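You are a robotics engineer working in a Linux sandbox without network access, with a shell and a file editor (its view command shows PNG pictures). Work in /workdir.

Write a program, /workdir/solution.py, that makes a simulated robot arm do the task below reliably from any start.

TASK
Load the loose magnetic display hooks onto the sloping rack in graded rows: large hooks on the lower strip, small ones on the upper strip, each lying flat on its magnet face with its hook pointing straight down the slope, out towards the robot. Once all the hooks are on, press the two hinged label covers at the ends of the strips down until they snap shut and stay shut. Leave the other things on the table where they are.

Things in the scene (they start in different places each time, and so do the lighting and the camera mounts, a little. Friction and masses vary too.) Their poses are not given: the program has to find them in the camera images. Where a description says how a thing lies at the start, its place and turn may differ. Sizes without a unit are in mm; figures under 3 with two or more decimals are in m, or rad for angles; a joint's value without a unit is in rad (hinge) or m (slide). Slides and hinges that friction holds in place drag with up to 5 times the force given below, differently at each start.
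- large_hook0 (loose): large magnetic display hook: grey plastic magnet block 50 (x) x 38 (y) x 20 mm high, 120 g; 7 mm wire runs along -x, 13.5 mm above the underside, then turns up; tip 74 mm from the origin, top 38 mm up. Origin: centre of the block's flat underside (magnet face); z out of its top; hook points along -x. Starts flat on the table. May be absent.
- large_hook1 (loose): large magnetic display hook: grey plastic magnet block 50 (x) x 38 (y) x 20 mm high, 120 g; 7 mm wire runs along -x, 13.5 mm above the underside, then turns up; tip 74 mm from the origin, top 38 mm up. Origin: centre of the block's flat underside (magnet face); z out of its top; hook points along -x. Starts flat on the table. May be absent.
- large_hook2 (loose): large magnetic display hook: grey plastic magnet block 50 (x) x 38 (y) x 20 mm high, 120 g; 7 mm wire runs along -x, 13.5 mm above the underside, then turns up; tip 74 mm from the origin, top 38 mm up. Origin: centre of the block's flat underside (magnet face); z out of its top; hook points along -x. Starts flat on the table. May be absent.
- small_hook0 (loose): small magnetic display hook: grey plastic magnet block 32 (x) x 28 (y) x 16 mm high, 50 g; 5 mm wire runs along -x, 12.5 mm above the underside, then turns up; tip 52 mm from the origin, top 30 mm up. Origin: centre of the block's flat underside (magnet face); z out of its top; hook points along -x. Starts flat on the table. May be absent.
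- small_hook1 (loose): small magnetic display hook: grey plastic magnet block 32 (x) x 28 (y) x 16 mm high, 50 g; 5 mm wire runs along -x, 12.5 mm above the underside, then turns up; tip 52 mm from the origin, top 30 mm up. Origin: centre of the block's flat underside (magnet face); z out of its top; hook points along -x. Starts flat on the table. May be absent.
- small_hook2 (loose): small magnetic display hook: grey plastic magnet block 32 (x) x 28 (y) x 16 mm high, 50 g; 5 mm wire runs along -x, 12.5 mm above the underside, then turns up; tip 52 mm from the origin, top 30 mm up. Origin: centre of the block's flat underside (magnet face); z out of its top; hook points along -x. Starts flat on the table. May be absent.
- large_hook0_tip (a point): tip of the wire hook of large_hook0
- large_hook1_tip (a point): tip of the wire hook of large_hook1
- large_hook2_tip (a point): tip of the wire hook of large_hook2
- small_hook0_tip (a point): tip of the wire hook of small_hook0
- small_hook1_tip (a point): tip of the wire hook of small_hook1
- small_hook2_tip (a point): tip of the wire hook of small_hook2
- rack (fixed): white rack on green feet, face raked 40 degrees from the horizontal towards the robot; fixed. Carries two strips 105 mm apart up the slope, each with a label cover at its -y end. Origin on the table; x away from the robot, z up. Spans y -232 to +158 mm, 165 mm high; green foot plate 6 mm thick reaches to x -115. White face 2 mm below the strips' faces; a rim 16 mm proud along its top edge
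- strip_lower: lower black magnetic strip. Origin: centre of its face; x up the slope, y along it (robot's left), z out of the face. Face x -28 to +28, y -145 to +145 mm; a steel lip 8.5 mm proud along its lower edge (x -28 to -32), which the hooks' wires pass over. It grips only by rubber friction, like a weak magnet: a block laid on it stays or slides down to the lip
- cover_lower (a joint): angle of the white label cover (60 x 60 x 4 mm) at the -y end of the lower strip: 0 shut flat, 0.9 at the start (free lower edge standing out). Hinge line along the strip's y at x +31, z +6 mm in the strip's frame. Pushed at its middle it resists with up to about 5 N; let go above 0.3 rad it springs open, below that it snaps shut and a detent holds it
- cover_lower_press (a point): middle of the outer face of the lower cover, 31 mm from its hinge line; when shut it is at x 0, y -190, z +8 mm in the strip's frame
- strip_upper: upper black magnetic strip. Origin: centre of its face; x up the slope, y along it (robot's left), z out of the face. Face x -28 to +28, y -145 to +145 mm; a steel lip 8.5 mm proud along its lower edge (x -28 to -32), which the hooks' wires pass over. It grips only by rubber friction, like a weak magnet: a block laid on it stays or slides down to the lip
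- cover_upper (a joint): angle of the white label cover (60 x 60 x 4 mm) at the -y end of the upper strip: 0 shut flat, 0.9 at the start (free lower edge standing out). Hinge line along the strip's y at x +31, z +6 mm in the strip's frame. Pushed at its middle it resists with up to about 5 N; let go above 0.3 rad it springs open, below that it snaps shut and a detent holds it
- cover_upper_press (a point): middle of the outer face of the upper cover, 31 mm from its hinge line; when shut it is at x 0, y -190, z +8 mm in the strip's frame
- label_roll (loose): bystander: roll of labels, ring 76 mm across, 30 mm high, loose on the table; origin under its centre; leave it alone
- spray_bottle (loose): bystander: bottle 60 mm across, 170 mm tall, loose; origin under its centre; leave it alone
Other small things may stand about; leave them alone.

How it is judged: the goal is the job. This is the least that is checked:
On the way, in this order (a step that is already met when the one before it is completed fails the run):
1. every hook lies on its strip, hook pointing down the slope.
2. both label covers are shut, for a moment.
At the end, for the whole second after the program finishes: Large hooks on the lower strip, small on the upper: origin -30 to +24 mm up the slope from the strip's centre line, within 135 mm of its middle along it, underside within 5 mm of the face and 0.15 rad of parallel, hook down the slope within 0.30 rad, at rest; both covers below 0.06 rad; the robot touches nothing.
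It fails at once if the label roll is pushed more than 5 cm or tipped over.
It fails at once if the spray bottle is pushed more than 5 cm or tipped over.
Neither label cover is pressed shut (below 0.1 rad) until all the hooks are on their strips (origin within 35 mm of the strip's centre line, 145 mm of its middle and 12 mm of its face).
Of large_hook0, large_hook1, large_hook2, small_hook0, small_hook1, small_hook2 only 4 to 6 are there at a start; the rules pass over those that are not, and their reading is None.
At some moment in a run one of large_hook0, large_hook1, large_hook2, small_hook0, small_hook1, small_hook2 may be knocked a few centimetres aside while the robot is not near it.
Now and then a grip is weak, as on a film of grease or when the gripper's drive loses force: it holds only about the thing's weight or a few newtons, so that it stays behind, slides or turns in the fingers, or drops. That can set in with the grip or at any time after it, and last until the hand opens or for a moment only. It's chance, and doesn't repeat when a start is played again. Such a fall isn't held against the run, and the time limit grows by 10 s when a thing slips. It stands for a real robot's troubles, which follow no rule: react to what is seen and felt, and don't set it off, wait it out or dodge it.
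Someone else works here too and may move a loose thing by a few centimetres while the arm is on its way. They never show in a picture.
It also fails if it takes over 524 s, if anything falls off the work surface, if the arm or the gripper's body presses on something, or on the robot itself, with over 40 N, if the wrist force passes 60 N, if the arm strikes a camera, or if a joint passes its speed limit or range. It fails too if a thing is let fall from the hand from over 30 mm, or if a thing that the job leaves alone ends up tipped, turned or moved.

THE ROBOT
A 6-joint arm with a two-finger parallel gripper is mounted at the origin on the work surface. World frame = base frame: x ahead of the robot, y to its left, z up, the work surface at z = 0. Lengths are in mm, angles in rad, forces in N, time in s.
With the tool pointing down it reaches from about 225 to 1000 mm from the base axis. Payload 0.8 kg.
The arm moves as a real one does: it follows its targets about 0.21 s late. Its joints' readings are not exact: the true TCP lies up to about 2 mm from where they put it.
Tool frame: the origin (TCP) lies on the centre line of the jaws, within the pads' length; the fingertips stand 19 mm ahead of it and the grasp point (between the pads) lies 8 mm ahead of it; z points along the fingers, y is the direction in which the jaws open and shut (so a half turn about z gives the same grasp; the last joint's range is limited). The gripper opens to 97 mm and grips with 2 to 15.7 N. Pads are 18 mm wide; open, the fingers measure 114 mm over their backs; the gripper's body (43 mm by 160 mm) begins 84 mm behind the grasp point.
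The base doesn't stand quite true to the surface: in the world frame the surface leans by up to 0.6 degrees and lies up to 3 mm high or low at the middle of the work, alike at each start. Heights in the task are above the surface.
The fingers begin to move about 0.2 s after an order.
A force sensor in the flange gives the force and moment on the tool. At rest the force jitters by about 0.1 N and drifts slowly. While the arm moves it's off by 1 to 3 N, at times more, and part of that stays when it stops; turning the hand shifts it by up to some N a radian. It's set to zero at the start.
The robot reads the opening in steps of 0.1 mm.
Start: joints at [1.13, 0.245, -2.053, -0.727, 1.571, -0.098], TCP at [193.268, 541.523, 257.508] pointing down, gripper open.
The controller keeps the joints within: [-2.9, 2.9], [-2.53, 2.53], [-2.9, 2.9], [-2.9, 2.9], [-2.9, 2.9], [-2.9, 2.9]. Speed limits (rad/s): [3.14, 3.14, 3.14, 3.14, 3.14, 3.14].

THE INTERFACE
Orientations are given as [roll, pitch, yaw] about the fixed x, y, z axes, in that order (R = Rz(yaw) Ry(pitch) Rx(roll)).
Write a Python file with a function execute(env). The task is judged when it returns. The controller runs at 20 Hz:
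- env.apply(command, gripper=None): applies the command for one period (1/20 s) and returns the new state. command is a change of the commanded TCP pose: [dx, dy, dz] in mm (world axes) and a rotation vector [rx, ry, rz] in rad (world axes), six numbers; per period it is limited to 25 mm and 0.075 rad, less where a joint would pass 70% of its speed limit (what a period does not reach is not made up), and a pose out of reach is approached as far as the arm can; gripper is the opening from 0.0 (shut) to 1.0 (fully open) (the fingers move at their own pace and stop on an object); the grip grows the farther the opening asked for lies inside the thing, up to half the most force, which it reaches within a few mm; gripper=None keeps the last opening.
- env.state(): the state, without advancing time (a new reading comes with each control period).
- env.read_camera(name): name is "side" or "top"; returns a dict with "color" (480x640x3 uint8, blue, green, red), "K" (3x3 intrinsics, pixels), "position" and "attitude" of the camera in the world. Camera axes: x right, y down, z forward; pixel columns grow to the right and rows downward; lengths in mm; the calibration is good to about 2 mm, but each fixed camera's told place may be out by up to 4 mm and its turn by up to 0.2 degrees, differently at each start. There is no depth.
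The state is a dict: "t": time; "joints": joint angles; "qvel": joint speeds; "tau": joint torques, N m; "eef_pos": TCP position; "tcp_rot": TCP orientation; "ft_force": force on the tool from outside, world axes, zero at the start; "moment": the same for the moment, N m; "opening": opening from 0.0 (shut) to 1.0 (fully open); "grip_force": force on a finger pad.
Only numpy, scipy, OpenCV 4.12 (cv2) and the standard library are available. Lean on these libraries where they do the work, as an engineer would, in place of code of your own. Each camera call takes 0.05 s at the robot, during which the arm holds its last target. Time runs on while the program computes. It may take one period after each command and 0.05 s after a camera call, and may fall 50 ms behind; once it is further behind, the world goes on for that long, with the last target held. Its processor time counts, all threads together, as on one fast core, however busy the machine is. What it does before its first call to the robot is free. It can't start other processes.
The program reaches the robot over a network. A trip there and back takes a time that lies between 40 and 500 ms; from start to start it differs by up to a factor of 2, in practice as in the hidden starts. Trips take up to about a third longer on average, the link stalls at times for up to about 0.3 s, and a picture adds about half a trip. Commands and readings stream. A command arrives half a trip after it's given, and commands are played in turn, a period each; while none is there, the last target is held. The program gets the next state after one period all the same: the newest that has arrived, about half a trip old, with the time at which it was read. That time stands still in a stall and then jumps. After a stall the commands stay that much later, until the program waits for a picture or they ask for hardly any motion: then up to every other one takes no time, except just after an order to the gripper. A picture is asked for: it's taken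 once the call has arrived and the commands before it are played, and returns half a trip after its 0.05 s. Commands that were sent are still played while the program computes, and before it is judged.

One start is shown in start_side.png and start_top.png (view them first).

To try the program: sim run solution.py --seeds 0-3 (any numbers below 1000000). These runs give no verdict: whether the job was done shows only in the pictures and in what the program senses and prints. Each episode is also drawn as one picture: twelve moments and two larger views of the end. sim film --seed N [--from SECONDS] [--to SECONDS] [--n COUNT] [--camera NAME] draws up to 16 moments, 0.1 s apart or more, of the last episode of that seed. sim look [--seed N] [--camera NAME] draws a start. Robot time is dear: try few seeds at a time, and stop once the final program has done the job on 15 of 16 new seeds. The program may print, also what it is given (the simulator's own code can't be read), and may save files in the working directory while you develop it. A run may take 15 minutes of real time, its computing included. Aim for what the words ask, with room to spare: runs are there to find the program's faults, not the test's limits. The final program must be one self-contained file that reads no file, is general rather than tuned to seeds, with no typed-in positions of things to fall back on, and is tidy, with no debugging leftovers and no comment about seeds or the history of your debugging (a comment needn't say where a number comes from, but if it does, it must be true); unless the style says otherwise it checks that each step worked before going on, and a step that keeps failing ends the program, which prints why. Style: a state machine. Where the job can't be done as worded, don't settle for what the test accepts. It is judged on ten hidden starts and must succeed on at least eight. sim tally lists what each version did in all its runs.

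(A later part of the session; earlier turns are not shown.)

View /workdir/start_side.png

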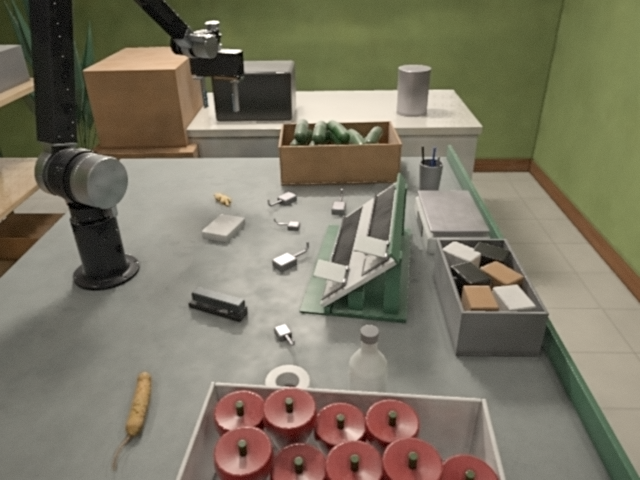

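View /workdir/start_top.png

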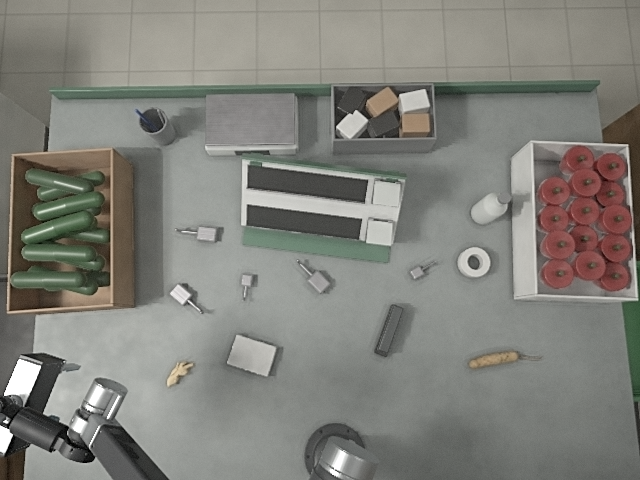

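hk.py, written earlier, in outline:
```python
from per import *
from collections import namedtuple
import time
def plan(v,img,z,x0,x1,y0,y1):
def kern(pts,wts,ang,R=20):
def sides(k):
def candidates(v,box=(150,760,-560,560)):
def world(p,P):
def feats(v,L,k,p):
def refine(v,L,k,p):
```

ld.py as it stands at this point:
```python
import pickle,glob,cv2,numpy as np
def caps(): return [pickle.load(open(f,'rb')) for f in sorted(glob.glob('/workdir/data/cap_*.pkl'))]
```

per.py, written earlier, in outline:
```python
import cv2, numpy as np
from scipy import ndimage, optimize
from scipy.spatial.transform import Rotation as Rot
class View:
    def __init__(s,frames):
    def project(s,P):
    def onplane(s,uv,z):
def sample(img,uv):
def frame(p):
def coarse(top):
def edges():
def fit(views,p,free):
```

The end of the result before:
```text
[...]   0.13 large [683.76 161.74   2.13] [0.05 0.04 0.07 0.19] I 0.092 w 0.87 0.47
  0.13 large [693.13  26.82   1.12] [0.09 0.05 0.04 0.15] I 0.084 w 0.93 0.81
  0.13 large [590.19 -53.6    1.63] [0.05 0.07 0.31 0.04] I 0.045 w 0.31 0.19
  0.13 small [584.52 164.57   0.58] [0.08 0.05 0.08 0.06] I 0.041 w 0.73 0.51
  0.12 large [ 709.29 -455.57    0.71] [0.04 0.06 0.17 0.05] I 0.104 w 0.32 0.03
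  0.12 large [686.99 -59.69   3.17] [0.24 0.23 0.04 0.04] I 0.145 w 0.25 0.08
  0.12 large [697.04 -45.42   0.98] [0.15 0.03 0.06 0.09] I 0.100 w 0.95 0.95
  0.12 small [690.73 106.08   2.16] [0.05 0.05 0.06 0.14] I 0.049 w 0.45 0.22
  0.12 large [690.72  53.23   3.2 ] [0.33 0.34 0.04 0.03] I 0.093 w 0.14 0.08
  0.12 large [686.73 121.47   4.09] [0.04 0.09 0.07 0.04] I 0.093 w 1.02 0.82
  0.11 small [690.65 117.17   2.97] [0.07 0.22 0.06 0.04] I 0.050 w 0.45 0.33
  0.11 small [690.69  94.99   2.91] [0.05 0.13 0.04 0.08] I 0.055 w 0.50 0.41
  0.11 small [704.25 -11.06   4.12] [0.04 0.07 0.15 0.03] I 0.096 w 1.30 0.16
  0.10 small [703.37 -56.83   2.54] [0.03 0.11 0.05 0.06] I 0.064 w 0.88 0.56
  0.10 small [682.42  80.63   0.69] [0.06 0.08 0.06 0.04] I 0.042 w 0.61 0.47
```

```bash
cd /workdir; cat > v.py <<'E'
from hk import *
from ld import caps
C=caps(); tiles=[]
for i,c in enumerate(C):
    T=View(c['top'][:2]); L=np.log(T.grey+10)
    g=np.hypot(cv2.Sobel(L,-1,1,0),cv2.Sobel(L,-1,0,1))/8
    m=cv2.morphologyEx((g>.035).astype(np.uint8),cv2.MORPH_CLOSE,np.ones((5,5),np.uint8))
    m=ndimage.binary_fill_holes(m[190:330,140:510]).astype(np.uint8)
    n,lab,st,ce=cv2.connectedComponentsWithStats(m)
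    for s,cc in zip(st[1:],ce[1:]):
        if 150<s[4]<950 and max(s[2:4])<55:
            x,y=int(cc[0]+140),int(cc[1]+190)
            t=cv2.resize(T.bgr[y-24:y+24,x-24:x+24],None,fx=4,fy=4,interpolation=cv2.INTER_CUBIC)
            t=np.clip(t*130/np.median(t),0,255).astype(np.uint8); cv2.putText(t,str(i),(2,14),0,.5,(0,0,255)); tiles.append(t)
print(len(tiles))
while len(tiles)%10: tiles.append(tiles[0]*0)
cv2.imwrite('pics/z.png',np.vstack([np.hstack(tiles[i:i+10]) for i in range(0,len(tiles),10)]))
E
python3 v.py
```

View /workdir/pics/z.png

```text
72
```

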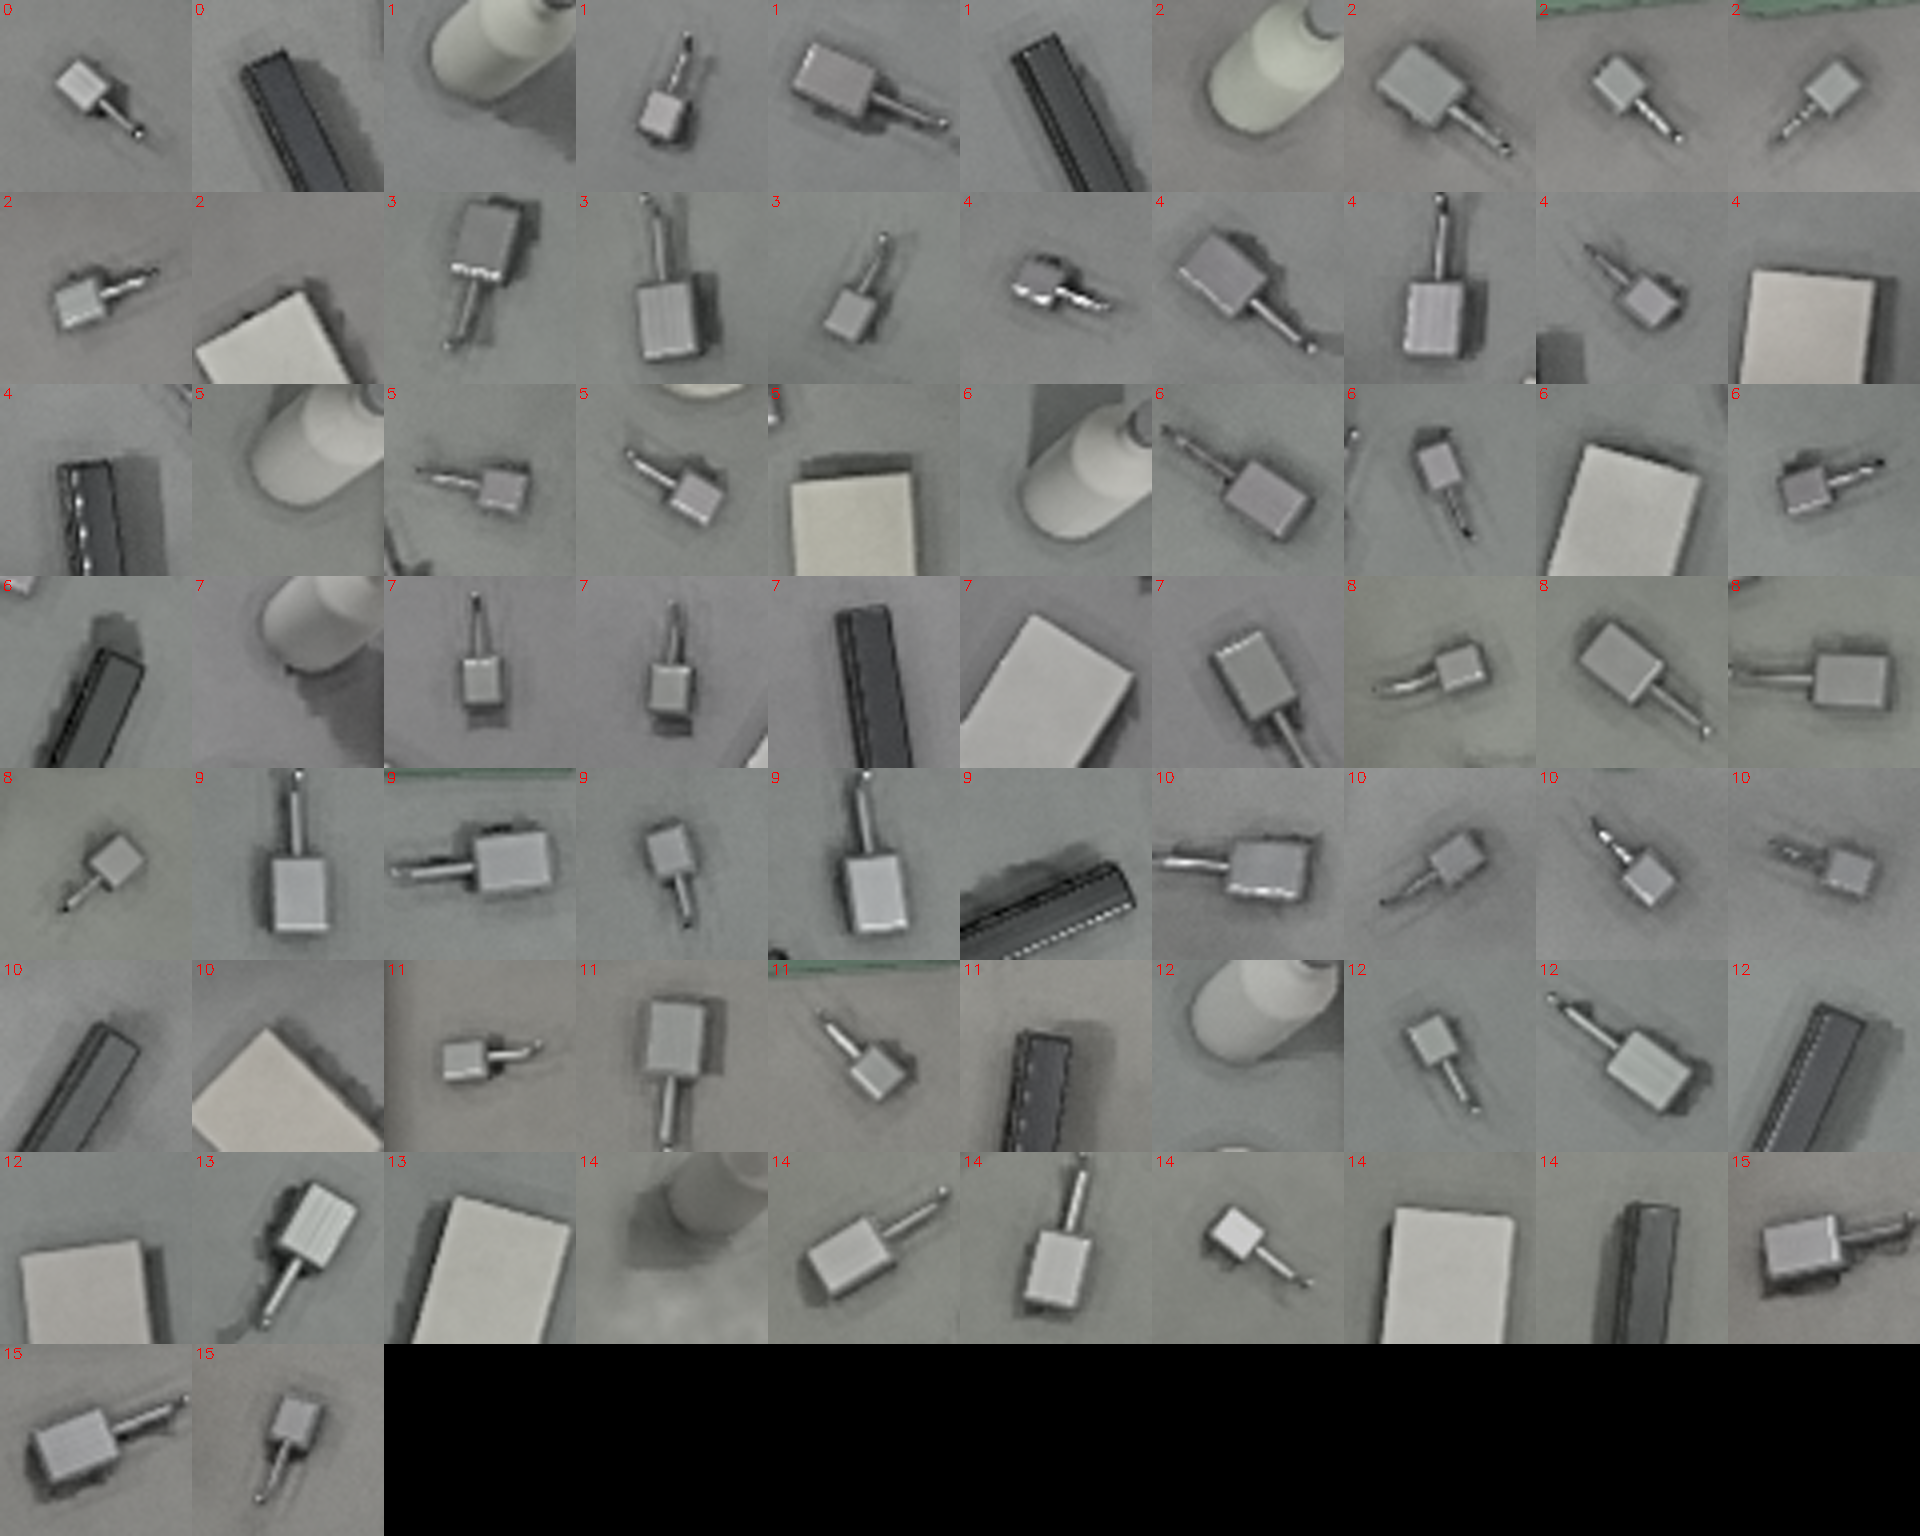

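```bash
cd /workdir; cat > v.py <<'E'
from hk import *
from ld import caps
np.set_printoptions(precision=2,suppress=True,linewidth=200)
acc={k:[] for k in KINDS}
for i,c in enumerate(caps()):
    T=View(c['top'][:2]); L=np.log(T.grey+10)
    for sc,k,*p in candidates(T,(280,620,-450,450))[:60]:
        p,(E,I,w),w2=refine(T,L,k,p)
        if E.mean()>.25 and E.min()>.15 and I<.07 and w>.5 and w2<.12:
            X,Y=np.meshgrid(np.arange(-90,50,1.),np.arange(-45,45.5,1.))
            t=sample(L,T.project(world(p,np.dstack([X,Y,X*0+k.height])))); acc[k].append(t-np.median(t))
ims=[]
for k in KINDS:
    m=np.median(acc[k],0); print(k.name,len(acc[k]))
    print('x+',m[40:51,90+k.length//2-8:90+k.length//2+9].mean(0)); print('x-',m[[35,36,37,53,54,55],90-k.length//2-8:90-k.length//2+9].mean(0)[::-1])
    print('y+',m[45+k.width//2-8:45+k.width//2+9,82:98].mean(1)); print('y-',m[45-k.width//2-8:45-k.width//2+9,82:98].mean(1)[::-1])
    print('wire',m[35:56,90-k.tip+12:90-k.length//2-5].mean(1))
    ims.append(cv2.resize(np.clip(128+m*300,0,255).astype(np.uint8),None,fx=5,fy=5))
cv2.imwrite('pics/z.png',np.hstack(ims))
E
python3 v.py
```

View /workdir/pics/z.png

```text
large 24
x+ [ 0.18  0.19  0.19  0.15  0.1  -0.04 -0.22 -0.35 -0.45 -0.48 -0.45 -0.42 -0.38 -0.35 -0.31 -0.24 -0.17]
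x- [ 0.2   0.2   0.2   0.17  0.13  0.01 -0.12 -0.23 -0.31 -0.36 -0.37 -0.37 -0.35 -0.3  -0.27 -0.23 -0.21]
y+ [ 0.2   0.2   0.19  0.15  0.09 -0.03 -0.18 -0.33 -0.43 -0.45 -0.43 -0.37 -0.29 -0.24 -0.19 -0.16 -0.12]
y- [ 0.2   0.2   0.2   0.17  0.12  0.01 -0.11 -0.22 -0.29 -0.29 -0.28 -0.25 -0.24 -0.21 -0.16 -0.12 -0.1 ]
wire [-0.08 -0.13 -0.19 -0.25 -0.29 -0.28 -0.21 -0.09  0.05  0.14  0.17  0.09 -0.05 -0.2  -0.31 -0.38 -0.38 -0.34 -0.27 -0.19 -0.14]
small 14
x+ [ 0.14  0.15  0.15  0.13  0.08 -0.01 -0.11 -0.24 -0.34 -0.39 -0.38 -0.33 -0.26 -0.19 -0.14 -0.11 -0.09]
x- [ 0.11  0.11  0.1   0.07  0.   -0.08 -0.17 -0.27 -0.35 -0.37 -0.36 -0.32 -0.27 -0.25 -0.21 -0.18 -0.17]
y+ [ 0.14  0.14  0.14  0.11  0.05 -0.05 -0.14 -0.25 -0.33 -0.35 -0.32 -0.28 -0.23 -0.18 -0.13 -0.11 -0.09]
y- [ 0.15  0.16  0.15  0.11  0.05 -0.03 -0.13 -0.22 -0.29 -0.3  -0.28 -0.25 -0.21 -0.17 -0.13 -0.1  -0.08]
wire [-0.05 -0.1  -0.13 -0.16 -0.22 -0.26 -0.25 -0.19 -0.1   0.    0.07 -0.   -0.1  -0.23 -0.31 -0.33 -0.29 -0.25 -0.19 -0.15 -0.1 ]
```

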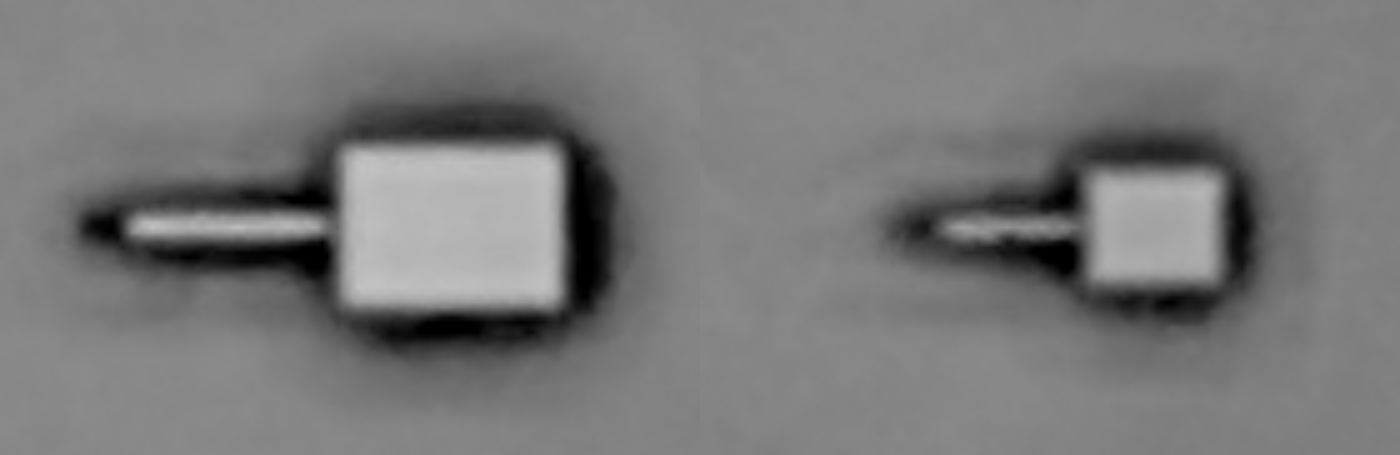

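```bash
cd /workdir; cat > hk.py <<'E'
from per import *
from collections import namedtuple
import time
Kind=namedtuple('Kind','name length width height wire_z tip top')
KINDS=[Kind('large',50,38,20,13.5,74,38),Kind('small',32,28,16,12.5,52,30)]
RES=2.0
def plan(v,img,z,x0,x1,y0,y1):
    X,Y=np.meshgrid(np.arange(x0,x1,RES),np.arange(y0,y1,RES))
    uv=v.project(np.dstack([X,Y,np.full_like(X,z)])).astype(np.float32)
    return cv2.remap(img,uv,None,cv2.INTER_CUBIC,borderMode=cv2.BORDER_REPLICATE)
def kern(pts,wts,ang,R=20):
    c,s=np.cos(ang),np.sin(ang); q=pts@np.array([[c,s],[-s,c]])/RES+R
    K=np.zeros((2*R+1,2*R+1),np.float32); i=np.floor(q).astype(int); f=q-i
    for a in (0,1):
        for b in (0,1):
            np.add.at(K,(i[:,1]+b,i[:,0]+a),wts*abs(1-a-f[:,0])*abs(1-b-f[:,1]))
    return K
def pairs(k):
    u=np.linspace(-1,1,10); a,b=k.length/2,k.width/2; o=np.ones(10); z=o*k.height
    P=np.array([np.c_[a*o,(b-5)*u,z],np.c_[-a*o,(b-5)*u,z],np.c_[(a-5)*u,b*o,z],np.c_[(a-5)*u,-b*o,z]])
    N=np.array([[1,0,0],[-1,0,0],[0,1,0],[0,-1.,0]])[:,None]
    W=np.c_[np.linspace(-a-4,-k.tip+11,10),0*o,o*(k.wire_z+2)]
    f=np.array([0,k.width/8+.5,0])
    return np.r_[P-5.2*N,[W,W]],np.r_[P+.3*N,[W+f,W-f]]
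PAIRS={k:pairs(k) for k in KINDS}
def candidates(v,L,box=(150,760,-560,560)):
    im=plan(v,L,18,*box)
    out=[]
    for k in KINDS:
        A,B=PAIRS[k]; best=np.full(im.shape,-9,np.float32); arg=np.zeros(im.shape)
        for ang in np.arange(0,np.pi,np.pi/20):
            E=[cv2.filter2D(im,-1,kern(np.r_[p,n][:,:2],np.r_[np.ones(10),-np.ones(10)]/10,ang)) for p,n in zip(A[:4],B[:4])]
            sc=sum(np.minimum(e,.3) for e in E)/4+np.minimum.reduce(E)
            arg[sc>best]=ang; best=np.maximum(best,sc)
        pk=(best==ndimage.maximum_filter(best,7))&(best>.15)
        for r,c in zip(*np.nonzero(pk)): out.append((best[r,c],k,box[0]+c*RES,box[2]+r*RES,arg[r,c]))
    return sorted(out,key=lambda o:-o[0])
def world(p,P):
    c,s=np.cos(p[2]),np.sin(p[2])
    return P@np.array([[c,s,0],[-s,c,0],[0,0,1]])+[p[0],p[1],0]
def con(v,L,k,p):
    a,b=sample(L,v.project(world(p,np.array(PAIRS[k]))))
    return np.tanh((a-b)/.4).mean(1)
def feats(v,L,k,p):
    g=np.linspace(-1,1,6); X,Y=np.meshgrid(g*(k.length/2-7),g*(k.width/2-7))
    I=sample(L,v.project(world(p,np.dstack([X,Y,X*0+k.height])))).std()
    return I
def refine(v,L,k,p):
    st=[np.array(p)+[0,0,a+d] for a in (0,np.pi) for d in np.arange(-.24,.25,.06)]
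    p=max(st,key=lambda q:con(v,L,k,q).sum())
    q=np.array(p)/[1,1,.04]
    r=optimize.minimize(lambda q:-con(v,L,k,q*[1,1,.04]).sum(),q,method='Nelder-Mead',options=dict(initial_simplex=np.r_[[q],q+1.5*np.eye(3)],xatol=.1,fatol=1e-2))
    p=r.x*[1,1,.04]
    return p,con(v,L,k,p),feats(v,L,k,p)
if __name__=='__main__':
    from ld import caps
    np.set_printoptions(precision=2,suppress=True,linewidth=200)
    for i,c in enumerate(caps()):
        T=View(c['top'][:2]); t=time.time(); L=np.log(T.grey+10); C=candidates(T,L)
        R=[]
        for sc,k,*p in C:
            p,E,I=refine(T,L,k,p)
            R.append((E[:4].mean()+E[:4].min()+E[4:].mean()-2*I,sc,k,p,E,I))
        R.sort(key=lambda r:-r[0]); keep=[]
        print(i,len(C),time.time()-t)
        for r in R:
            if all(np.hypot(*(r[3]-o[3])[:2])>30 for o in keep) and len(keep)<8:
                keep.append(r); print('  %.2f %.2f'%r[:2],r[2].name,r[3],r[4],'%.2f'%r[5])
E
python3 hk.py
```

```text
0 333 2.0252597332000732
  2.80 1.08 large [430.64 400.66   2.2 ] [0.97 0.97 0.99 0.96 0.98 0.83] 0.02
  2.35 0.78 small [465.25 247.35   0.87] [0.8  0.93 0.81 0.88 0.65 0.86] 0.03
  2.34 0.68 large [422.72  88.3    3.72] [0.94 0.69 0.88 0.73 0.95 0.82] 0.03
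  2.28 0.73 small [ 553.14 -300.52    0.32] [0.84 0.69 0.91 0.77 0.91 0.9 ] 0.06
  2.15 0.63 large [ 381.52 -202.56    3.21] [0.84 0.54 0.8  0.76 0.98 0.98] 0.05
  0.89 0.44 small [ 531.29 -362.66    2.24] [ 0.44  0.34  0.27  0.51  0.62 -0.  ] 0.04
  0.88 0.49 large [654.03 170.39   3.25] [ 0.68  0.5   0.12  0.7   0.89 -0.08] 0.08
  0.86 0.31 small [198.92 392.76   2.9 ] [0.52 0.05 0.76 0.73 0.45 0.55] 0.10
1 290 1.9481592178344727
  2.18 0.71 small [471.93 327.05   2.87] [0.91 0.78 0.97 0.73 0.75 0.52] 0.02
  2.17 0.65 large [402.42 223.67   5.78] [0.64 0.78 0.67 0.92 0.74 0.92] 0.02
  1.92 0.55 large [450.47 -17.31   1.18] [0.72 0.8  0.81 0.52 0.9  0.64] 0.04
  1.79 0.53 large [ 349.03 -315.11    1.28] [0.8  0.73 0.83 0.49 0.9  0.53] 0.06
  1.69 0.54 small [ 458.48 -264.45    3.75] [0.84 0.53 0.55 0.73 0.52 0.54] 0.01
  0.92 0.16 large [ 382.52 -488.3     1.45] [ 0.72  0.06  0.7  -0.01  0.82  0.69] 0.10
  0.87 0.37 small [ 467.6  -362.69    0.97] [ 0.54  0.33  0.42  0.21 -0.03  0.71] 0.03
  0.85 0.51 small [757.16 207.82   1.01] [ 0.56  0.35  0.62  0.46  0.5  -0.04] 0.11
2 292 1.9124822616577148
  2.36 0.74 small [451.22 -31.57   0.77] [0.82 0.73 0.78 0.82 0.89 0.91] 0.03
  2.28 0.65 small [312.14 314.53   1.9 ] [0.68 0.68 0.84 0.83 0.9  0.95] 0.04
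  2.23 0.65 large [ 407.44 -376.11    4.55] [0.7  0.78 0.82 0.62 0.9  0.91] 0.01
  2.00 0.59 large [508.73 309.88   0.9 ] [0.61 0.66 0.75 0.79 0.66 0.78] 0.02
  1.97 0.69 small [436.53 127.67   5.46] [0.82 0.8  0.72 0.79 0.52 0.48] 0.02
  0.94 0.30 large [613.59 193.7    3.44] [ 0.62  0.52  0.07  0.8   0.96 -0.13] 0.03
  0.87 0.46 small [708.14 217.42   0.23] [ 0.59  0.21  0.63  0.41 -0.05  0.97] 0.13
  0.84 0.16 large [ 377.83 -489.62    1.49] [0.07 0.39 0.79 0.01 0.5  0.93] 0.09
3 269 1.833787202835083
  2.32 0.64 large [434.3   58.24   4.25] [0.85 0.65 0.86 0.76 0.97 0.9 ] 0.02
  2.22 0.70 small [428.06 -55.82   4.44] [0.88 0.75 0.81 0.76 0.8  0.61] 0.02
  2.21 0.77 small [ 383.58 -265.33    5.04] [0.94 0.91 0.85 0.84 0.52 0.57] 0.03
  1.92 0.61 large [454.59 364.13   3.32] [0.89 0.79 0.95 0.6  0.77 0.42] 0.04
  1.87 0.63 small [439.87 256.19   2.71] [0.73 0.8  0.92 0.65 0.67 0.31] 0.02
  1.47 0.42 large [647.01 297.46   6.04] [0.69 0.89 0.34 0.91 0.33 0.78] 0.07
  0.94 0.49 large [662.59 162.9    3.22] [ 0.63  0.52  0.1   0.71  0.98 -0.11] 0.04
  0.83 0.22 small [348.98 156.79   4.17] [ 0.94  0.13  0.89  0.04  0.71 -0.04] 0.01
4 324 1.9435245990753174
  2.40 0.73 large [366.4  234.17   3.08] [0.81 0.88 0.94 0.82 0.91 0.65] 0.03
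  2.04 0.65 small [ 343.33 -239.37    3.98] [0.9  0.72 0.86 0.71 0.69 0.44] 0.02
  1.76 0.57 large [514.79 219.92   1.86] [0.6  0.86 0.73 0.59 0.61 0.47] 0.03
  1.74 0.50 small [606.04 330.58   1.17] [0.42 0.52 0.85 0.72 0.87 0.97] 0.11
  1.73 0.43 large [418.83  28.06   0.86] [0.31 0.8  0.65 0.76 0.78 0.94] 0.04
  0.89 0.37 small [ 512.8  -358.89    1.1 ] [ 0.7   0.31  0.35  0.22 -0.06  0.79] 0.05
  0.84 0.19 small [ 542.89 -218.07    3.28] [0.91 0.16 0.   0.83 0.02 0.81] 0.03
  0.79 0.38 small [410.82 560.88   0.29] [ 0.96  0.21 -0.04  0.84  0.39  0.54] 0.07
5 304 1.961179256439209
  2.50 0.76 large [ 429.83 -112.87    1.47] [0.78 0.8  0.82 0.91 0.98 0.96] 0.04
  2.32 0.67 large [446.87 128.98   1.9 ] [0.67 0.69 0.86 0.84 0.92 0.96] 0.03
  2.28 0.66 small [ 353.69 -380.33    4.18] [0.68 0.77 0.86 0.85 0.92 0.84] 0.04
  1.99 0.58 small [474.87 214.62   4.53] [0.74 0.54 0.85 0.7  0.87 0.69] 0.02
  1.92 0.58 large [387.02 268.89   3.54] [0.81 0.83 0.83 0.59 0.85 0.49] 0.05
  1.81 0.50 small [479.62 346.32   4.49] [0.78 0.67 0.88 0.54 0.75 0.48] 0.03
  0.98 0.16 large [ 545.09 -190.55    4.84] [0.01 0.67 0.02 0.63 0.54 0.87] 0.03
  0.90 0.47 small [726.43 101.77   4.46] [0.15 0.54 0.61 0.89 0.34 0.54] 0.12
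6 379 2.0701241493225098
  2.13 0.64 large [412.79 -88.56   2.76] [0.77 0.94 0.67 0.87 0.53 0.86] 0.02
  1.91 0.62 large [407.92 137.91   3.49] [0.85 0.83 0.65 0.64 0.64 0.64] 0.06
  1.90 0.55 small [342.28 357.01   1.91] [0.51 0.62 0.68 0.86 0.72 0.86] 0.04
  1.87 0.62 small [430.41  -1.1    3.87] [0.67 0.85 0.8  0.73 0.63 0.31] 0.02
  1.74 0.58 large [517.13 362.55   4.13] [0.82 0.81 0.76 0.57 0.52 0.44] 0.03
  1.73 0.62 small [ 464.23 -171.98    0.38] [0.93 0.72 0.81 0.7  0.31 0.22] 0.01
  0.94 0.42 small [717.37 -48.71   1.12] [ 0.2   0.79  0.54  0.62 -0.01  0.85] 0.11
  0.84 0.30 small [ 618.29 -557.39    1.39] [0.56 0.27 0.6  0.15 0.58 0.31] 0.08
7 346 1.9917633533477783
  2.06 0.59 large [ 337.36 -285.87    0.52] [0.77 0.87 0.91 0.59 0.87 0.7 ] 0.05
  1.91 0.68 small [336.77 302.86   3.15] [0.9  0.85 0.9  0.68 0.68 0.27] 0.03
  1.79 0.47 large [ 500.2  -260.73    4.58] [0.64 0.81 0.43 0.94 0.57 0.86] 0.03
  1.69 0.54 small [408.82 137.66   3.24] [0.91 0.79 0.74 0.61 0.41 0.38] 0.04
  0.94 0.16 large [ 380.92 -499.45    1.51] [-0.    0.41  0.83 -0.01  0.83  0.92] 0.12
  0.81 0.47 small [212.08 372.66   1.22] [0.63 0.53 0.54 0.33 0.08 0.09] 0.06
  0.80 0.35 large [723.8  193.86   4.76] [0.11 0.57 0.91 0.9  0.22 0.64] 0.18
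  0.80 0.22 large [ 525.25 -104.15    4.76] [0.81 0.09 0.13 0.86 0.27 0.48] 0.07
8 326 1.9538617134094238
  2.32 0.74 small [542.05 393.5    5.03] [0.86 0.79 0.81 0.81 0.84 0.76] 0.04
  2.07 0.66 large [482.38 184.64   0.9 ] [0.83 0.9  0.68 0.81 0.55 0.75] 0.03
  1.99 0.57 large [464.35 309.23   4.67] [0.75 0.77 0.78 0.66 0.7  0.56] 0.03
  1.91 0.61 small [ 458.31 -379.13    5.43] [0.67 0.85 0.89 0.62 0.69 0.45] 0.02
  0.99 0.17 large [ 488.22 -247.24    4.75] [0.01 0.82 0.09 0.7  0.47 0.89] 0.05
  0.94 0.59 small [ 651.57 -244.93    0.85] [ 0.51  0.74  0.7   0.65  0.18 -0.06] 0.14
  0.90 0.19 large [ 563.74 -217.04    6.19] [0.78 0.58 0.04 0.09 0.83 0.24] 0.02
  0.77 0.20 small [278.04 262.68   1.63] [ 0.84  0.15  0.04  0.78 -0.11  0.76] 0.02
9 330 1.9279484748840332
  2.46 0.76 large [ 349.63 -272.15    3.27] [0.88 0.93 0.8  0.96 0.72 0.97] 0.04
  2.37 0.64 large [445.49  13.22   4.86] [0.69 0.89 0.91 0.7  0.97 0.89] 0.03
  2.36 0.66 large [ 426.28 -145.27    3.19] [0.89 0.87 0.71 0.95 0.73 0.96] 0.03
  2.18 0.67 small [421.23 340.04   0.34] [0.86 0.67 0.8  0.74 0.84 0.74] 0.02
  2.06 0.64 small [428.03 231.     2.37] [0.73 0.53 0.8  0.84 0.88 0.94] 0.05
  1.09 0.32 small [ 451.42 -534.97    6.04] [0.11 0.3  0.75 0.72 0.51 0.72] 0.05
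  0.90 0.51 small [191.36 392.11   2.02] [ 0.5   0.41  0.67  0.3   0.77 -0.1 ] 0.10
  0.76 0.37 small [ 666.51 -438.51    5.53] [ 0.6   0.54  0.28  0.38  0.24 -0.12] 0.01
10 316 1.8995246887207031
  2.20 0.69 large [ 438.37 -309.88    4.47] [0.74 0.8  0.79 0.79 0.73 0.74] 0.03
  2.18 0.68 small [ 418.25 -149.86    3.93] [0.73 0.78 0.77 0.85 0.74 0.77] 0.05
  2.12 0.61 large [475.94 350.71   4.64] [0.82 0.57 0.7  0.9  0.95 0.93] 0.07
  1.66 0.60 small [440.64 236.94   5.36] [0.76 0.65 0.58 0.74 0.4  0.47] 0.02
  1.51 0.65 small [418.31 -42.48   4.4 ] [0.68 0.68 0.72 0.74 0.14 0.19] 0.02
  0.91 0.36 large [663.76 222.09   3.29] [ 0.68  0.51  0.09  0.66  0.97 -0.18] 0.03
  0.76 0.22 small [147.49 537.64   5.94] [0.51 0.02 0.38 0.62 0.78 0.73] 0.20
  0.73 0.23 small [ 464.39 -549.7     5.83] [0.44 0.16 0.28 0.28 0.44 0.6 ] 0.11
11 287 1.8776657581329346
  2.57 0.91 large [349.22 348.16   3.83] [0.96 0.9  0.95 0.88 0.95 0.79] 0.05
  2.27 0.69 small [448.02 -15.21   3.91] [0.82 0.67 0.87 0.84 0.91 0.88] 0.05
  2.16 0.66 large [463.93 124.47   4.82] [0.91 0.73 0.69 0.77 0.79 0.68] 0.02
  2.14 0.59 large [ 460.51 -188.14    6.14] [0.78 0.66 0.59 0.87 0.79 0.93] 0.02
  2.07 0.66 small [ 499.3  -317.32    5.59] [0.8  0.68 0.69 0.81 0.57 0.79] 0.02
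  2.04 0.61 small [590.23 403.53   1.69] [0.57 0.83 0.87 0.68 0.85 0.84] 0.05
  0.85 0.46 large [636.36 217.78   3.42] [ 0.68  0.51  0.04  0.64  0.96 -0.14] 0.03
  0.83 0.35 small [ 474.41 -371.22    1.06] [ 0.63  0.33  0.3   0.18 -0.05  0.83] 0.05
12 249 1.7647488117218018
  2.81 1.02 large [482.39 414.46   3.44] [0.98 0.94 0.99 0.95 0.96 0.85] 0.00
  2.54 0.78 large [418.01 113.43   4.07] [0.95 0.86 0.89 0.84 0.94 0.8 ] 0.03
  2.37 0.73 large [ 441.72 -115.47    4.1 ] [0.9  0.77 0.83 0.78 0.9  0.75] 0.02
  2.31 0.73 small [434.63  21.68   3.44] [0.85 0.65 0.86 0.85 0.94 0.93] 0.04
  2.31 0.68 small [ 442.08 -220.39    0.46] [0.72 0.77 0.88 0.87 0.79 0.83] 0.02
  0.75 0.18 small [219.66 143.68   3.05] [ 0.87  0.12  0.86  0.    0.71 -0.03] 0.03
  0.72 0.19 small [ 593.44 -125.06    1.78] [ 0.69  0.19  0.03  0.5  -0.06  0.8 ] 0.02
  0.72 0.17 small [517.2  444.71   0.4 ] [ 0.07  0.34  0.33  0.39  0.91 -0.06] 0.03
13 327 1.953071117401123
  2.67 0.89 small [ 335.47 -369.05    3.41] [0.91 0.93 0.91 1.   0.79 0.91] 0.01
  2.62 0.80 large [ 427.75 -224.91    5.75] [0.84 0.93 0.97 0.85 0.98 0.87] 0.02
  2.49 0.77 large [442.1  165.7    2.48] [0.93 0.8  0.81 0.92 0.79 0.96] 0.02
  2.04 0.67 large [435.04  68.06   1.65] [0.96 0.88 0.88 0.75 0.62 0.38] 0.03
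  1.53 0.68 small [ 677.27 -462.83   -0.01] [ 0.9   0.74  0.5   0.95 -0.13  0.77] 0.03
  1.09 0.35 small [ 642.54 -451.38    2.49] [0.21 0.51 0.93 0.35 0.86 0.2 ] 0.07
  1.01 0.30 large [ 377.04 -546.52    1.47] [0.06 0.22 0.91 0.46 0.9  0.99] 0.21
  0.83 0.43 small [ 471.79 -410.66    1.88] [ 0.24  0.52  0.94  0.9   0.29 -0.14] 0.07
14 290 1.8505303859710693
  2.63 0.78 large [419.27  69.12   3.24] [0.94 0.84 0.85 0.95 0.91 0.98] 0.02
  2.62 0.86 small [ 430.6  -260.99    0.92] [0.92 0.87 0.98 0.87 0.9  0.8 ] 0.01
  2.60 0.17 large [427.07 253.13   2.94] [0.95 0.82 0.85 0.92 0.9  0.98] 0.02
  2.26 0.68 large [527.76 327.82   2.16] [0.93 0.73 0.92 0.79 0.83 0.66] 0.03
  1.11 0.45 small [ 726.71 -437.18    0.12] [0.44 0.82 0.8  0.42 0.02 0.24] 0.03
  1.08 0.18 large [ 381.06 -483.82    1.49] [0.71 0.17 0.74 0.02 0.81 0.72] 0.06
  0.91 0.16 large [380.76 532.     4.84] [0.06 0.55 0.01 0.49 0.97 0.91] 0.16
  0.80 0.19 small [246.98 104.82   4.87] [0.79 0.13 0.01 0.87 0.05 0.71] 0.02
15 420 2.2821693420410156
  2.45 0.71 large [ 368.95 -229.8     4.3 ] [0.78 0.83 0.74 0.95 0.9  0.98] 0.03
  2.42 0.86 small [ 526.15 -306.79    2.96] [0.99 0.85 0.86 0.96 0.6  0.79] 0.02
  2.41 0.70 large [437.29  -8.79   1.98] [0.93 0.81 0.93 0.75 0.96 0.75] 0.02
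  2.27 0.69 small [460.44 208.07   4.16] [0.84 0.81 0.72 0.94 0.64 0.88] 0.02
  2.09 0.68 large [536.28 429.47   1.83] [0.87 0.93 0.96 0.73 0.91 0.3 ] 0.06
  2.03 0.56 small [388.74 402.5    5.97] [0.54 0.85 0.76 0.84 0.77 0.78] 0.01
  1.21 0.37 small [ 666.69 -541.63    3.25] [0.3  0.3  0.47 0.76 0.84 0.46] 0.10
  1.02 0.16 large [ 379.3  -484.81    1.46] [0.49 0.1  0.75 0.02 0.82 0.7 ] 0.05
```

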